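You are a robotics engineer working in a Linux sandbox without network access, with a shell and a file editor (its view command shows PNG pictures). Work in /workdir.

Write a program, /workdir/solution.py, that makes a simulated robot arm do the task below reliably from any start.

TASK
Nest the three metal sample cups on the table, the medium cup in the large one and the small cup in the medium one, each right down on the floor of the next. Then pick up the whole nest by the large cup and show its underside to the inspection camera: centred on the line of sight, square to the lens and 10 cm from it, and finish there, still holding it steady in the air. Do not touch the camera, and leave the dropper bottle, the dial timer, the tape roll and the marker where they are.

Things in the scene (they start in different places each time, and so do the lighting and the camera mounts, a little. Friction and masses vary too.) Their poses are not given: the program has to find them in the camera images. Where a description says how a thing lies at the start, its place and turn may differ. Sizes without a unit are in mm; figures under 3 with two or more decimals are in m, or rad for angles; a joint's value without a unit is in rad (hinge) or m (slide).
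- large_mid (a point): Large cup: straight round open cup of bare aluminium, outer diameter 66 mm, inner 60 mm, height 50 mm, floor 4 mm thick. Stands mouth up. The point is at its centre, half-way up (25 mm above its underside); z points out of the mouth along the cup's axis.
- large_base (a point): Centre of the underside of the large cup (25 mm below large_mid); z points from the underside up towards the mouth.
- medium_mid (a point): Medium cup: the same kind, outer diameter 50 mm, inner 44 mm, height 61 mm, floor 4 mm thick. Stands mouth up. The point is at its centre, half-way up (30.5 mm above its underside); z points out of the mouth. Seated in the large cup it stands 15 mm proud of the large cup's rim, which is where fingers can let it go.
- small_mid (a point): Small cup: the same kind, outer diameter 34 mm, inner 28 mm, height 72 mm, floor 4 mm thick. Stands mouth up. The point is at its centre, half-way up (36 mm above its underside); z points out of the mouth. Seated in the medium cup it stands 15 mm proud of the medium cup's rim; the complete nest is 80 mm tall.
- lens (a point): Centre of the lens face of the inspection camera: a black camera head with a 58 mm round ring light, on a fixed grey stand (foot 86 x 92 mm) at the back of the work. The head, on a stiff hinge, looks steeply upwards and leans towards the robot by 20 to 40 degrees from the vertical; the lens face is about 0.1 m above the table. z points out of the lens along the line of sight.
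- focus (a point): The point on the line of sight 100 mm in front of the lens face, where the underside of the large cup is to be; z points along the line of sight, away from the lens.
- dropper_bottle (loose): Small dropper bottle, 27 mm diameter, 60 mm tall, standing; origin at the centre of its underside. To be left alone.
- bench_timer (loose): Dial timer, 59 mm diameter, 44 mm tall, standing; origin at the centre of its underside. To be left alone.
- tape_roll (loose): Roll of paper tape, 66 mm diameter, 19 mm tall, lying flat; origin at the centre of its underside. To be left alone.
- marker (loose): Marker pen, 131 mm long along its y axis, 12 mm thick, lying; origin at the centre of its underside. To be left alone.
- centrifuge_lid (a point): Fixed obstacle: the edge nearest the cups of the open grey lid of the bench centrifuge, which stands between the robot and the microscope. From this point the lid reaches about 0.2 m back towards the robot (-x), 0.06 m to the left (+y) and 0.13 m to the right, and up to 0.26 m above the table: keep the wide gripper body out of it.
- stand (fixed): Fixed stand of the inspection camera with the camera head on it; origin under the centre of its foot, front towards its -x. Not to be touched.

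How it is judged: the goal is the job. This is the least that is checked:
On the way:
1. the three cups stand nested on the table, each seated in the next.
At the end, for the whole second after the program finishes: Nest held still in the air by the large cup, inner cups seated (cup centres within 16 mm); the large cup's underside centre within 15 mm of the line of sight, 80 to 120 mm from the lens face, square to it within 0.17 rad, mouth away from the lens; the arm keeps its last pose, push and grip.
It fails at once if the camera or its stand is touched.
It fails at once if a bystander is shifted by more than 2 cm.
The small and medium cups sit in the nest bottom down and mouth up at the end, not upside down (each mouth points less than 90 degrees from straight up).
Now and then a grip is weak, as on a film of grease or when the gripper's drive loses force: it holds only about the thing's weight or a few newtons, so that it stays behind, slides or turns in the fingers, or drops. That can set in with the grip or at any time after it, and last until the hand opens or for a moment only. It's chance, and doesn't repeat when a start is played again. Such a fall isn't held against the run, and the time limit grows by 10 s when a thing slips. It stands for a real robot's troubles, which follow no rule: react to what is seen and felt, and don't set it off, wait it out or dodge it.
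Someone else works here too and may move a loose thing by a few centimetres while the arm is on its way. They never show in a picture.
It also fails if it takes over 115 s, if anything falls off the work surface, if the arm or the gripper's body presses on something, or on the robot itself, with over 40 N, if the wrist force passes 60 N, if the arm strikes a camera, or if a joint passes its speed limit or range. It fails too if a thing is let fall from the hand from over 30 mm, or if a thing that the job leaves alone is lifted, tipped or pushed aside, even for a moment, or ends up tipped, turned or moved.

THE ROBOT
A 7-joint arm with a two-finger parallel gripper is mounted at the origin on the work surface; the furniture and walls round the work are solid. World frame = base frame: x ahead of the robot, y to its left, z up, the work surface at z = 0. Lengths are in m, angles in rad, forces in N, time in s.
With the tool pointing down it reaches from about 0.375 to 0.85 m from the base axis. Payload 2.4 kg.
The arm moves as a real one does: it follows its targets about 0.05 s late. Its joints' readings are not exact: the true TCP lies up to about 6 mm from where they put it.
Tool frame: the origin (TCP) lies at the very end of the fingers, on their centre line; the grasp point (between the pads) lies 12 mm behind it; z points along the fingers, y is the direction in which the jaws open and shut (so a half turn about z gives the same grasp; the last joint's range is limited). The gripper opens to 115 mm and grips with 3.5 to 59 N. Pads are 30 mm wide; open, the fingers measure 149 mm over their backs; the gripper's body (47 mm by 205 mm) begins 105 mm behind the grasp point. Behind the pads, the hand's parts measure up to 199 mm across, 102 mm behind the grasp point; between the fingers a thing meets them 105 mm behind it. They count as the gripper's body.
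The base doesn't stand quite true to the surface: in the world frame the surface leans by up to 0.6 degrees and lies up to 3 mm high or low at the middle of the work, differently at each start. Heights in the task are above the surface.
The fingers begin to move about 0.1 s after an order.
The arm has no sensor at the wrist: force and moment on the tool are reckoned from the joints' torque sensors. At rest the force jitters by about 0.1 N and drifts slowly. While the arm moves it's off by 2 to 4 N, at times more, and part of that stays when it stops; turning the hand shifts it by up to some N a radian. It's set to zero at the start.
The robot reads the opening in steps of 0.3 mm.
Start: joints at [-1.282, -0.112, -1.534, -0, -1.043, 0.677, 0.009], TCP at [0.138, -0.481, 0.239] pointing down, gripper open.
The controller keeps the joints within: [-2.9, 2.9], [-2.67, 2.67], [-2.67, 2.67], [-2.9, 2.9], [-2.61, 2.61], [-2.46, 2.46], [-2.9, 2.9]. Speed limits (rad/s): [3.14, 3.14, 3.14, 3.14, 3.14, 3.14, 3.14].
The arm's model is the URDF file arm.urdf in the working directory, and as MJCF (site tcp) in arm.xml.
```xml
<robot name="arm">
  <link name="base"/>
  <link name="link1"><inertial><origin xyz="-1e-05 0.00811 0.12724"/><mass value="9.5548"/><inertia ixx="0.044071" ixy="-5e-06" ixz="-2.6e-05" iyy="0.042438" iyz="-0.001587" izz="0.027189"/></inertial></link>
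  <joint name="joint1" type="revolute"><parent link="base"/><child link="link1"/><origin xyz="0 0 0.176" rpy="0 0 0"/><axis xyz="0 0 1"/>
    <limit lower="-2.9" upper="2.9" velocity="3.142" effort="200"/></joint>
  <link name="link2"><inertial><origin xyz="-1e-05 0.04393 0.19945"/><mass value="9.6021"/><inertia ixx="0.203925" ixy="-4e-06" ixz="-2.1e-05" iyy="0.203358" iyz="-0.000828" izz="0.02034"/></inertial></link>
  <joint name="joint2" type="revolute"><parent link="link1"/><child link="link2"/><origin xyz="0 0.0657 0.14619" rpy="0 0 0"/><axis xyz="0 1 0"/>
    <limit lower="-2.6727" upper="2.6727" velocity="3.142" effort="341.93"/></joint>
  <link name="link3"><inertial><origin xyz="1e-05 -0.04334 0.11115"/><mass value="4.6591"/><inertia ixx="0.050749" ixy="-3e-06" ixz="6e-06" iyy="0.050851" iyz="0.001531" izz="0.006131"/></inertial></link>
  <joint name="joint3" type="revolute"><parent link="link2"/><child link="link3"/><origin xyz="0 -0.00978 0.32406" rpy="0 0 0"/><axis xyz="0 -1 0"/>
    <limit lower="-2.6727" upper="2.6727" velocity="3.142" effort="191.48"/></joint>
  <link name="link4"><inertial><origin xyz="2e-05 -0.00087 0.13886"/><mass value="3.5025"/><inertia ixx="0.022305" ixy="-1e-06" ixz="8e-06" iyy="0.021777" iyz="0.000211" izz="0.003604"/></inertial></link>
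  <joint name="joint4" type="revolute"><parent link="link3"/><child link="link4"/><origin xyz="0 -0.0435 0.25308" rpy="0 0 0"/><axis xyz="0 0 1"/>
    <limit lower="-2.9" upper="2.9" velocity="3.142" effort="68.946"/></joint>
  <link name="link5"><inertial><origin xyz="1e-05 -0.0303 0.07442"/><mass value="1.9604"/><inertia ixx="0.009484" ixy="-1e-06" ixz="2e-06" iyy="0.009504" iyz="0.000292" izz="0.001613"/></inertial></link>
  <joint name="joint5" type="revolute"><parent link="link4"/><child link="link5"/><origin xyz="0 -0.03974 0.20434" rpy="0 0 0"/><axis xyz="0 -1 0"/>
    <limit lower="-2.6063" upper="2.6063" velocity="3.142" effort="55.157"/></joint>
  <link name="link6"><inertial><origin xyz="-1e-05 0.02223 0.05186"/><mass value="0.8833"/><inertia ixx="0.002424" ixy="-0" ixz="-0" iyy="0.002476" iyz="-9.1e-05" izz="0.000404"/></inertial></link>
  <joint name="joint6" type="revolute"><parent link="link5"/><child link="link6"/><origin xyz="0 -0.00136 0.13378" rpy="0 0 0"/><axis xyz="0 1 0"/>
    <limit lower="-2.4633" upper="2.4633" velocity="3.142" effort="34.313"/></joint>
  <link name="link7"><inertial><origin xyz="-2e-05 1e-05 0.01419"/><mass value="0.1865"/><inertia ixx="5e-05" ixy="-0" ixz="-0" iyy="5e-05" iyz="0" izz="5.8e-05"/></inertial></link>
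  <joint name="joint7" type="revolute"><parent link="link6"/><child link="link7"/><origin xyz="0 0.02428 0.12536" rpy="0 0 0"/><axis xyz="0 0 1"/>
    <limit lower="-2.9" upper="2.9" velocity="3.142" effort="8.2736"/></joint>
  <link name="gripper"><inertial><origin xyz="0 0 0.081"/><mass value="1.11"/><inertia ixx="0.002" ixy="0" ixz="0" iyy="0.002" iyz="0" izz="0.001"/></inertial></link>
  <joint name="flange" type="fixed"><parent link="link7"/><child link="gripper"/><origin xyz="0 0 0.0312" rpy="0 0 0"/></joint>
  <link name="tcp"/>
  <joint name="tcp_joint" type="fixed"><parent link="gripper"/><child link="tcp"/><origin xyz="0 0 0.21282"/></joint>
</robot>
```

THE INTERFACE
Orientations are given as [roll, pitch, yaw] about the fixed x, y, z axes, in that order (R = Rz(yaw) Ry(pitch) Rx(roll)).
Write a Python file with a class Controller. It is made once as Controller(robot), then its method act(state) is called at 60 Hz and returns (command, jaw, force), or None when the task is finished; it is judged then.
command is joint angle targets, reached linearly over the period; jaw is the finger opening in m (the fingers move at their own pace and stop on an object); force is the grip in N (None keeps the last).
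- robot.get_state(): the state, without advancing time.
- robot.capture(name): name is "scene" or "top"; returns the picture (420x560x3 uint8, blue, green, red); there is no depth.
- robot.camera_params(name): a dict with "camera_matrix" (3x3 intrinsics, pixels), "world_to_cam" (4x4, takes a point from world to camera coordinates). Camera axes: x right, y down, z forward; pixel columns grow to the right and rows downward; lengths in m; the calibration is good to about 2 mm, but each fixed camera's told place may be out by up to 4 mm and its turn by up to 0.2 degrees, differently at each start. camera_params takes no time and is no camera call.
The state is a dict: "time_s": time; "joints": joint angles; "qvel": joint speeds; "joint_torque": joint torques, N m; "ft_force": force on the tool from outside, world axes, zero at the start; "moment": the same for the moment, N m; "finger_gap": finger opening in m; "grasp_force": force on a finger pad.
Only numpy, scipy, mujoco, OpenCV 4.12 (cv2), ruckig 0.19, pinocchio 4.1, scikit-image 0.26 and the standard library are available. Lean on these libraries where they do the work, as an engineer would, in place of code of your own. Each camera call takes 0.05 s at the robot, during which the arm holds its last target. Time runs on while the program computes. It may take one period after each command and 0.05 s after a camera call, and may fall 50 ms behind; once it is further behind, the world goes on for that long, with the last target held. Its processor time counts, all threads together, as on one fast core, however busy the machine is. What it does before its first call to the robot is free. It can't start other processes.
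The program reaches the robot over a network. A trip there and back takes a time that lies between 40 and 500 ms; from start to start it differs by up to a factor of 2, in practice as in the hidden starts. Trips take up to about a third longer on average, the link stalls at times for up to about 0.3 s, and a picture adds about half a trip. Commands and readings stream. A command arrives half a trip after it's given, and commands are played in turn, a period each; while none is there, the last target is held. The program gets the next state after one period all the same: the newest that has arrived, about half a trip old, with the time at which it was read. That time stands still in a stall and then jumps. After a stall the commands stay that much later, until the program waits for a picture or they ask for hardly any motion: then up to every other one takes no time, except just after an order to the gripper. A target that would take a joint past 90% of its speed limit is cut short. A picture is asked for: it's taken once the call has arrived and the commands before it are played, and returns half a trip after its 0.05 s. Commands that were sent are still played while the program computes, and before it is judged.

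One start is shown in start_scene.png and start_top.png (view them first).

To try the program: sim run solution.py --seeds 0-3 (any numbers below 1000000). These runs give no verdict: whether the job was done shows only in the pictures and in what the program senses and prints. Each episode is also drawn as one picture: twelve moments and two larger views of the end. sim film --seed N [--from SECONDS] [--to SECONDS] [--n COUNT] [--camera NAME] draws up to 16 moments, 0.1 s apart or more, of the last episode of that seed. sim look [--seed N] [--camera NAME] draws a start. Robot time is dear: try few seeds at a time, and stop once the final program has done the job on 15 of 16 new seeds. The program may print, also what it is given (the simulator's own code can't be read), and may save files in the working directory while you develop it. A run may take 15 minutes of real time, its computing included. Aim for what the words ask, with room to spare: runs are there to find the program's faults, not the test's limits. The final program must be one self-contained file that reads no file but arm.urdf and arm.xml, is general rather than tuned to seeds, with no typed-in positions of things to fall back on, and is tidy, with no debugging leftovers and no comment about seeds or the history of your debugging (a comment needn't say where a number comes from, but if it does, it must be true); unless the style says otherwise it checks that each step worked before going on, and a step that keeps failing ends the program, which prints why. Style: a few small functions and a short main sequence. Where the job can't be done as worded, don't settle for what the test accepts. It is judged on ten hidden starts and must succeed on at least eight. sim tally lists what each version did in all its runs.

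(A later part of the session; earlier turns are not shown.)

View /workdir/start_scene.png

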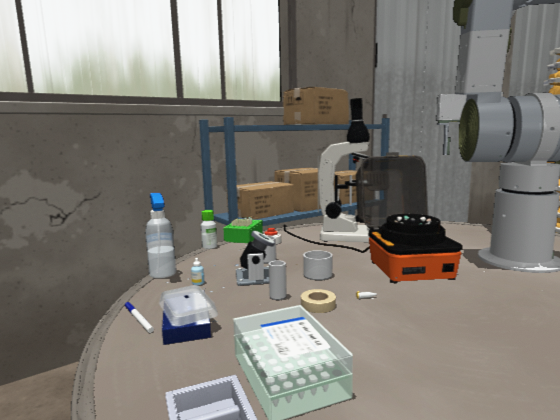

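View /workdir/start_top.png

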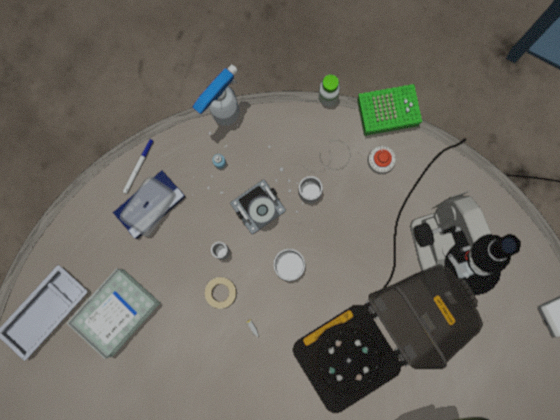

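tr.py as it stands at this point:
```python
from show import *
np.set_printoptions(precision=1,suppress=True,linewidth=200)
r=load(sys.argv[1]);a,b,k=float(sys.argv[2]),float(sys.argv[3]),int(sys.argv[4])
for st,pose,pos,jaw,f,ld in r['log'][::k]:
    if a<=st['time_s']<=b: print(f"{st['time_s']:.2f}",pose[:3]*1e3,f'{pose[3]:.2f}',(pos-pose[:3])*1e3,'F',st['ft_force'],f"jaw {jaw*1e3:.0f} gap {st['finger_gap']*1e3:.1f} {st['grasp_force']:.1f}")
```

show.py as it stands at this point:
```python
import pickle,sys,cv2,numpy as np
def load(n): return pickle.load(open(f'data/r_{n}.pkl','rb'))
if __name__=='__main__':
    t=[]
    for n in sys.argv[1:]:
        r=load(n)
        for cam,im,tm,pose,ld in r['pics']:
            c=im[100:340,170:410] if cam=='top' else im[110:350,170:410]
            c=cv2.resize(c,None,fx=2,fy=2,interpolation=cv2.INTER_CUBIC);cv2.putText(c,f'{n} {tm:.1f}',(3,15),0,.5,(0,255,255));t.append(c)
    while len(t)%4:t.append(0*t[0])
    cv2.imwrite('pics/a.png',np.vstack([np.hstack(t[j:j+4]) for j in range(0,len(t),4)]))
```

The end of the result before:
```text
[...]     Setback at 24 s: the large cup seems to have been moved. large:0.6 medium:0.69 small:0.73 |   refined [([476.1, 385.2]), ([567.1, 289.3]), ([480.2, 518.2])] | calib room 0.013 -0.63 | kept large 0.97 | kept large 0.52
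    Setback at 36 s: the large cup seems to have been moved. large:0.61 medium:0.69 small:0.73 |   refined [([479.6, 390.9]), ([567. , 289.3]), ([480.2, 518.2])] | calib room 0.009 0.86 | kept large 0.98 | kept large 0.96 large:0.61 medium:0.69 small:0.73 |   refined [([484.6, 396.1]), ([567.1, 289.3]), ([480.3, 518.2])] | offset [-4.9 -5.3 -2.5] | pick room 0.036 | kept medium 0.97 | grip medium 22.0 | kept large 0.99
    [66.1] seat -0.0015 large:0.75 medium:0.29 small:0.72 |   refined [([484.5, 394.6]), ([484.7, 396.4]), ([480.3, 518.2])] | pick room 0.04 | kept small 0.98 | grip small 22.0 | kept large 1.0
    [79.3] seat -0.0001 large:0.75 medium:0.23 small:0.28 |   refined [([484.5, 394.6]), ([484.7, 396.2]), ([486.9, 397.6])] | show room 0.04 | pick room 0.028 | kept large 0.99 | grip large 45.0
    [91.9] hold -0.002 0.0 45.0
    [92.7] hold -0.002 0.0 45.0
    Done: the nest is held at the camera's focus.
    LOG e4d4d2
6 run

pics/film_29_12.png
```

```bash
cd /workdir; python3 tr.py e36f91 35 38 4; echo; python3 tr.py e487ad 53 57.5 4; python3 - <<'E'
from show import *
for n in ('e487ad','e4d4d2'):
    r=load(n);t=np.array([l[0]['time_s'] for l in r['log']]);v=np.array([l[0]['qvel'] for l in r['log']]);q=np.array([l[0]['joints'] for l in r['log']])
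    print(np.abs(v).max(0).round(2),t[np.abs(v).argmax(0)].round(1),q.min(0).round(2),q.max(0).round(2))
E
```

```text
35.02 [564.2 219.   49. ] 0.28 [ 0.1  0.1 -0.2] F [-2.5  0.  -1.3] jaw 0 gap 75.9 0.0
35.08 [564.2 219.   49. ] 0.28 [0.6 0.3 0. ] F [-2.7 -1.  -0.8] jaw 0 gap 75.9 0.0
35.15 [564.2 219.   49. ] 0.28 [ 0.4  0.2 -0.3] F [-2.9 -1.  -0.5] jaw 0 gap 75.1 0.0
35.22 [564.2 219.   49. ] 0.28 [ 0.4  0.2 -0.3] F [-3.2 -1.  -1. ] jaw 0 gap 69.3 0.0
35.27 [564.2 219.   49. ] 0.28 [ 0.5  0.2 -0.1] F [-3.2 -0.7 -0.5] jaw 0 gap 62.5 0.0
35.35 [564.2 219.   49. ] 0.28 [ 0.   0.1 -0.3] F [-3.1 -0.3  0.6] jaw 0 gap 53.4 0.0
35.42 [564.2 219.   49. ] 0.28 [-0.3 -0.1 -0.3] F [-3.3 -0.8  0.3] jaw 0 gap 49.6 22.0
35.48 [564.2 219.   49. ] 0.28 [-0.3 -0.1 -0.4] F [-2.8 -0.4 -0. ] jaw 0 gap 49.6 22.0
35.55 [564.2 219.   49. ] 0.28 [-0.4 -0.1 -0.4] F [-2.7 -0.7  1.3] jaw 0 gap 48.5 14.0
35.61 [564.2 219.   49. ] 0.28 [-0.5 -0.1 -0.5] F [-2.6 -0.3  1.5] jaw 0 gap 48.5 9.6
35.68 [564.2 219.   49. ] 0.28 [-0.6 -0.2 -0.7] F [-2.9 -0.3  1.3] jaw 0 gap 48.5 9.3
35.75 [564.2 219.   49. ] 0.28 [-0.6 -0.2 -0.8] F [-3.1 -0.1  1.3] jaw 0 gap 48.5 9.3
35.82 [564.2 219.   49. ] 0.28 [-0.8 -0.2 -0.8] F [-2.6 -0.   1. ] jaw 0 gap 48.5 9.3
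35.88 [564.2 219.   49. ] 0.28 [-0.9 -0.3 -0.9] F [-2.6 -0.5  1.3] jaw 0 gap 48.5 9.3
35.95 [564.2 219.   49. ] 0.28 [-1.  -0.3 -1. ] F [-2.8 -0.1  1. ] jaw 0 gap 48.5 9.3
36.01 [564.2 219.   49. ] 0.28 [-1.1 -0.4 -1. ] F [-2.9  0.1 -0.1] jaw 0 gap 48.5 9.3
36.08 [564.2 219.   49. ] 0.28 [-1.1 -0.4 -0.9] F [-3.1 -0.1 -0.4] jaw 0 gap 48.5 9.3
36.15 [564.2 219.   47.5] 0.28 [-1.  -0.3  0.7] F [-2.9 -0.1 -0.3] jaw 0 gap 48.5 9.3
36.22 [564.2 219.   45.5] 0.28 [-0.7 -0.2  2.9] F [-2.4  0.  -0.3] jaw 0 gap 48.5 9.3
36.28 [564.2 219.   44.5] 0.28 [-0.4 -0.1  4.1] F [-3.   0.4 -0.4] jaw 0 gap 48.5 9.3
36.34 [564.2 219.   44.5] 0.28 [0.  0.1 4. ] F [-3.5  0.5  0.2] jaw 0 gap 48.5 9.3
36.41 [564.2 219.   43.1] 0.28 [0.5 0.2 4. ] F [-4.1  0.7  0.2] jaw 0 gap 48.5 9.3
36.48 [564.2 219.   41.5] 0.28 [0.2 0.2 4. ] F [-3.8  0.6  2.7] jaw 0 gap 48.8 9.3
36.55 [564.2 219.   41.2] 0.28 [-0.   0.1  4.1] F [-3.4  0.5  0.3] jaw 0 gap 48.8 9.3
36.62 [564.2 219.   41.2] 0.28 [1.1 0.5 4. ] F [-4.1  0.3  1.3] jaw 0 gap 48.8 9.3
36.68 [564.2 219.   39.8] 0.28 [1.9 0.8 3.9] F [-2.3  1.4  2. ] jaw 0 gap 48.8 9.3
36.75 [564.2 219.   37.9] 0.28 [0.6 0.3 3.8] F [-2.5  0.9  0.8] jaw 0 gap 48.8 9.3
36.82 [564.2 219.   37.4] 0.28 [0.2 0.2 4. ] F [-3.6  1.2  0.4] jaw 0 gap 48.8 9.3
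36.88 [564.2 219.   37.2] 0.28 [0.6 0.2 4. ] F [-4.6  0.6  1.8] jaw 0 gap 48.8 9.3
36.95 [564.2 219.   35.4] 0.28 [1.  0.4 3.8] F [-3.2  0.9  2.1] jaw 0 gap 48.8 9.3
37.01 [564.2 219.   37.6] 0.28 [0.5 0.3 0.1] F [-3.5  2.2  0.5] jaw 62 gap 48.5 22.0
37.08 [564.2 219.   37.6] 0.28 [0.5 0.2 0.1] F [-2.2 -0.1  1.1] jaw 62 gap 48.5 22.0
37.15 [564.2 219.   37.6] 0.28 [ 0.7  0.3 -0. ] F [-3.4 -0.2 13.6] jaw 62 gap 48.5 22.0
37.22 [564.2 219.   37.6] 0.28 [ 1.1  0.4 -0. ] F [-3.4 -0.4 14.3] jaw 62 gap 48.5 22.0
37.28 [564.2 219.   37.6] 0.28 [ 1.4  0.4 -0.4] F [-0.9 -0.6  1.3] jaw 62 gap 49.6 0.0
37.35 [564.2 219.   37.6] 0.28 [-1.6 -0.5 -3.1] F [-2.3  1.3  0.3] jaw 62 gap 55.3 0.0
37.42 [564.2 219.   37.7] 0.28 [-0. -0. -2.] F [-3.3  1.3  0.8] jaw 62 gap 60.6 0.0
37.48 [564.2 219.   38.5] 0.28 [ 1.   0.4 -1.6] F [-4.2  2.   0.4] jaw 62 gap 61.9 0.0
37.54 [564.2 219.   42.4] 0.28 [-0.9 -0.2 -7.3] F [-1.9  2.5 -1.2] jaw 62 gap 62.5 0.0
37.62 [564.2 219.   50.1] 0.28 [ -1.6  -0.7 -14.6] F [-2.1 -0.1 -2. ] jaw 62 gap 62.5 0.0
37.68 [564.2 219.   60.4] 0.28 [ -0.3   0.  -24. ] F [-1.2  1.  -1. ] jaw 62 gap 62.5 0.0
37.75 [564.2 219.   72.3] 0.28 [ -2.8  -1.  -35.8] F [-2.8  1.8 -3.6] jaw 62 gap 62.5 0.0
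37.82 [564.2 219.   84.3] 0.28 [ -4.8  -1.9 -41.6] F [-3.4 -0.8 -3.2] jaw 62 gap 62.5 0.0
37.88 [564.2 219.   95.2] 0.28 [ -2.5  -0.8 -39.3] F [-1.6 -0.8 -1.6] jaw 62 gap 62.5 0.0
37.95 [564.2 219.  103.6] 0.28 [  0.5   0.2 -32.4] F [-3.   2.5 -0.5] jaw 62 gap 62.5 0.0

53.05 [522.  226.1  60. ] 0.58 [-0.4 -0.5 -0.1] F [7.3 2.8 0.6] jaw 0 gap 60.0 0.0
53.12 [522.  226.1  60. ] 0.58 [-0.4 -0.5 -0.4] F [ 8.3  3.7 -0.5] jaw 0 gap 60.0 0.0
53.18 [522.  226.1  60. ] 0.58 [ 0.3 -0.2 -0. ] F [ 9.3  3.9 -0.4] jaw 0 gap 60.0 0.0
53.25 [522.  226.1  60. ] 0.58 [ 0.2 -0.2 -0.2] F [ 9.1  4.  -1.2] jaw 0 gap 60.0 0.0
53.32 [522.  226.1  60. ] 0.58 [ 0.1 -0.3 -0.4] F [ 8.9  3.9 -1.6] jaw 0 gap 60.0 0.0
53.38 [522.  226.1  60. ] 0.58 [ 0.2 -0.2 -0.1] F [ 9.1  3.5 -1.2] jaw 0 gap 58.1 0.0
53.45 [522.  226.1  60. ] 0.58 [-0.  -0.3 -0.3] F [ 9.1  4.5 -0.7] jaw 0 gap 51.5 0.0
53.52 [522.  226.1  60. ] 0.58 [-0.4 -0.5 -0.4] F [ 8.9  4.6 -1.4] jaw 0 gap 43.6 0.0
53.58 [522.  226.1  60. ] 0.58 [-0.3 -0.4 -0.4] F [ 8.8  4.4 -1. ] jaw 0 gap 35.3 0.0
53.65 [522.  226.1  60. ] 0.58 [-0.3 -0.4 -0.5] F [8.2 4.4 0.2] jaw 0 gap 33.7 22.0
53.72 [522.  226.1  60. ] 0.58 [-0.3 -0.4 -0.5] F [8.4 4.2 1.1] jaw 0 gap 33.7 22.0
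53.78 [522.  226.1  60. ] 0.58 [-0.5 -0.5 -0.6] F [8.1 4.8 0.1] jaw 0 gap 32.6 9.3
53.85 [522.  226.1  60. ] 0.58 [-0.9 -0.7 -1. ] F [ 7.7  3.9 -0.4] jaw 0 gap 32.6 3.4
53.92 [522.  226.1  60. ] 0.58 [-1.  -0.7 -1.1] F [ 7.7  3.6 -1.3] jaw 0 gap 32.6 3.2
53.98 [522.  226.1  60. ] 0.58 [-1.1 -0.5 -1.1] F [ 7.7  3.8 -0.6] jaw 0 gap 32.6 3.2
54.05 [522.  226.1  60. ] 0.58 [-1.1 -0.6 -1.2] F [ 7.7  3.6 -0.5] jaw 0 gap 32.6 3.2
54.12 [522.  226.1  60. ] 0.58 [-1.2 -0.5 -1.1] F [ 7.4  3.1 -1.1] jaw 0 gap 32.6 3.2
54.18 [522.  226.1  60. ] 0.58 [-1.  -0.4 -0.9] F [ 7.3  3.4 -0.8] jaw 0 gap 32.6 3.2
54.25 [522.  226.1  60. ] 0.58 [-0.6 -0.3 -0.5] F [ 8.3  3.1 -1.2] jaw 0 gap 32.6 3.2
54.32 [522.  226.1  60. ] 0.58 [-0.4 -0.2 -0.3] F [ 8.4  3.7 -1.5] jaw 0 gap 32.6 3.2
54.38 [522.  226.1  58. ] 0.58 [-0.3 -0.1  1.8] F [ 8.3  3.9 -1.7] jaw 0 gap 32.6 3.2
54.45 [522.  226.1  56. ] 0.58 [-0.2 -0.1  3.8] F [ 8.1  3.9 -2.1] jaw 0 gap 32.6 3.2
54.52 [522.  226.1  55.9] 0.58 [-0.2 -0.1  4. ] F [ 8.4  3.7 -2.1] jaw 0 gap 32.6 3.2
54.58 [522.  226.1  55.9] 0.58 [-0.1 -0.   4.1] F [ 8.   3.9 -2.1] jaw 0 gap 32.6 3.2
54.65 [522.  226.1  55.8] 0.58 [0.2 0.1 4. ] F [ 7.   3.5 -1. ] jaw 0 gap 32.6 3.2
54.72 [522.  226.1  54.7] 0.58 [0.9 0.4 4. ] F [ 7.6  2.5 -0.8] jaw 0 gap 32.6 3.2
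54.78 [522.  226.1  53. ] 0.58 [0.5 0.2 4. ] F [ 8.5  3.7 -0.8] jaw 0 gap 32.6 3.2
54.85 [522.  226.1  52.7] 0.58 [0.3 0.1 4.2] F [ 6.4  3.1 -0.7] jaw 0 gap 32.6 3.2
54.92 [522.  226.1  52.7] 0.58 [0.9 0.4 4.6] F [ 6.4  3.4 -0.5] jaw 0 gap 32.6 3.2
54.98 [522.  226.1  52.7] 0.58 [0.8 0.3 4.3] F [6.2 3.5 0.2] jaw 0 gap 32.6 3.2
55.05 [522.  226.1  51.8] 0.58 [1.3 0.6 4. ] F [7.2 3.6 1. ] jaw 0 gap 32.6 3.2
55.12 [522.  226.1  49.8] 0.58 [0.8 0.3 3.6] F [8.9 2.4 0.7] jaw 0 gap 32.6 3.2
55.18 [522.  226.1  48.4] 0.58 [-0.4 -0.3  4. ] F [7.7 3.4 0. ] jaw 0 gap 32.6 3.2
55.25 [522.  226.1  48.4] 0.58 [0.1 0.2 4.4] F [ 7.8  4.7 -0. ] jaw 0 gap 32.6 3.2
55.32 [522.  226.1  48.4] 0.58 [0.2 0.1 4.4] F [6.8 4.7 0.6] jaw 0 gap 32.6 3.2
55.38 [522.  226.1  48. ] 0.58 [0.6 0.3 4. ] F [5.7 3.5 0.8] jaw 0 gap 32.6 3.2
55.45 [522.  226.1  46. ] 0.58 [0.7 0.3 3.6] F [7.4 3.4 1.4] jaw 0 gap 32.6 3.2
55.52 [522.  226.1  44. ] 0.58 [-0.7 -0.4  3.4] F [ 6.6  3.1 -1.2] jaw 0 gap 32.6 3.2
55.58 [522.  226.1  43.3] 0.58 [-0.5 -0.2  4.3] F [ 6.8  3.7 -1. ] jaw 0 gap 32.6 3.2
55.65 [522.  226.1  43.3] 0.58 [0.1 0.1 4.7] F [ 7.4  3.3 -0.3] jaw 0 gap 32.6 3.2
55.72 [522.  226.1  43.3] 0.58 [0.1 0.  4.1] F [ 6.7  3.6 -0.3] jaw 0 gap 32.6 3.2
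55.78 [522.  226.1  41.9] 0.58 [0.6 0.3 4. ] F [7.4 4.2 0.3] jaw 0 gap 32.6 3.2
55.85 [522.  226.1  39.9] 0.58 [0.2 0.1 3.5] F [8.1 4.5 1.3] jaw 0 gap 32.6 3.2
55.92 [522.  226.1  38.3] 0.58 [-0.9 -0.4  4. ] F [7.2 3.5 0.3] jaw 0 gap 32.6 3.2
55.98 [522.  226.1  38.3] 0.58 [-0.   0.   4.6] F [ 8.   3.8 -0.7] jaw 0 gap 32.6 3.2
56.05 [522.  226.1  38.3] 0.58 [0.2 0.1 4.6] F [7.6 3.6 0.9] jaw 0 gap 32.6 3.2
56.12 [522.  226.1  37.8] 0.58 [0.5 0.3 4. ] F [8.1 3.6 1.1] jaw 0 gap 32.6 3.2
56.18 [522.  226.1  35.9] 0.58 [0.5 0.2 3.7] F [8.2 4.2 0.2] jaw 0 gap 32.6 3.2
56.25 [522.  226.1  33.9] 0.58 [-0.6 -0.3  3.6] F [7.9 4.  0.1] jaw 0 gap 32.6 3.2
56.32 [522.  226.1  33.2] 0.58 [-0.6 -0.2  4.3] F [ 7.4  3.8 -0.3] jaw 0 gap 32.6 3.2
56.38 [522.  226.1  33.2] 0.58 [0.3 0.1 4.8] F [ 6.5  4.4 -0.1] jaw 0 gap 32.6 3.2
56.45 [522.  226.1  33.2] 0.58 [0.3 0.1 4.2] F [6.4 2.4 1.4] jaw 0 gap 32.6 3.2
56.52 [522.  226.1  31.8] 0.58 [0.6 0.3 4. ] F [6.5 3.8 0.1] jaw 0 gap 32.6 3.2
56.58 [522.  226.1  29.8] 0.58 [ 0.1 -0.   3.4] F [ 9.1  4.2 -0.4] jaw 0 gap 32.6 3.2
56.65 [522.  226.1  28.2] 0.58 [-1.  -0.5  4. ] F [ 8.1  4.4 -0.7] jaw 0 gap 32.6 3.2
56.72 [522.  226.1  28.2] 0.58 [-0.   0.   4.6] F [ 8.4  3.6 -0.2] jaw 0 gap 32.6 3.2
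56.78 [522.  226.1  28.2] 0.58 [0.2 0.1 4.6] F [8.  2.8 0.1] jaw 0 gap 32.6 3.2
56.85 [522.  226.1  27.7] 0.58 [0.6 0.3 4. ] F [8.3 3.2 0.5] jaw 0 gap 32.6 3.2
56.92 [522.  226.1  25.7] 0.58 [0.4 0.2 3.7] F [7.1 2.5 1.6] jaw 0 gap 32.6 3.2
56.98 [522.  226.1  23.7] 0.58 [-0.6 -0.3  3.6] F [ 7.1  4.2 -0.4] jaw 0 gap 32.6 3.2
57.05 [522.  226.1  23.2] 0.58 [-0.6 -0.2  4.3] F [ 8.   3.1 -1.9] jaw 0 gap 32.6 3.2
57.12 [522.  226.1  23.2] 0.58 [0.3 0.1 4.7] F [ 8.   3.3 -0.2] jaw 0 gap 32.6 3.2
57.18 [522.  226.1  23.2] 0.58 [0.3 0.1 4.1] F [ 7.1  2.8 -0.4] jaw 0 gap 32.6 3.2
57.25 [522.  226.1  21.7] 0.58 [0.6 0.3 3.9] F [ 7.8  4.2 -0.4] jaw 0 gap 32.6 3.2
57.32 [522.  226.1  19.7] 0.58 [ 0.  -0.   3.4] F [7.4 4.  0. ] jaw 0 gap 32.6 3.2
57.38 [522.  226.1  18.1] 0.58 [-1.  -0.5  4. ] F [ 7.2  3.1 -1.6] jaw 0 gap 32.6 3.2
57.45 [522.  226.1  18.1] 0.58 [0.  0.1 4.7] F [ 8.7  2.7 -0.2] jaw 0 gap 32.6 3.2
[1.13 1.17 1.27 0.25 0.35 1.06 2.37] [ 3.4 88.6  4.5 89.2 88.8  2.5 13.3] [-1.28 -0.46 -2.06 -0.04 -1.25 -0.32 -0.95] [ 1.16  0.44 -0.93  0.11 -0.77  1.33  1.42]
[1.12 0.87 1.28 0.59 0.58 1.06 2.37] [ 3.1 70.3  4.2 90.8 70.2  2.2 46.8] [-1.28 -0.18 -1.73 -0.36 -1.07  0.19 -1.74] [ 1.16  0.53 -0.92  0.01 -0.73  1.34  1.4 ]
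```

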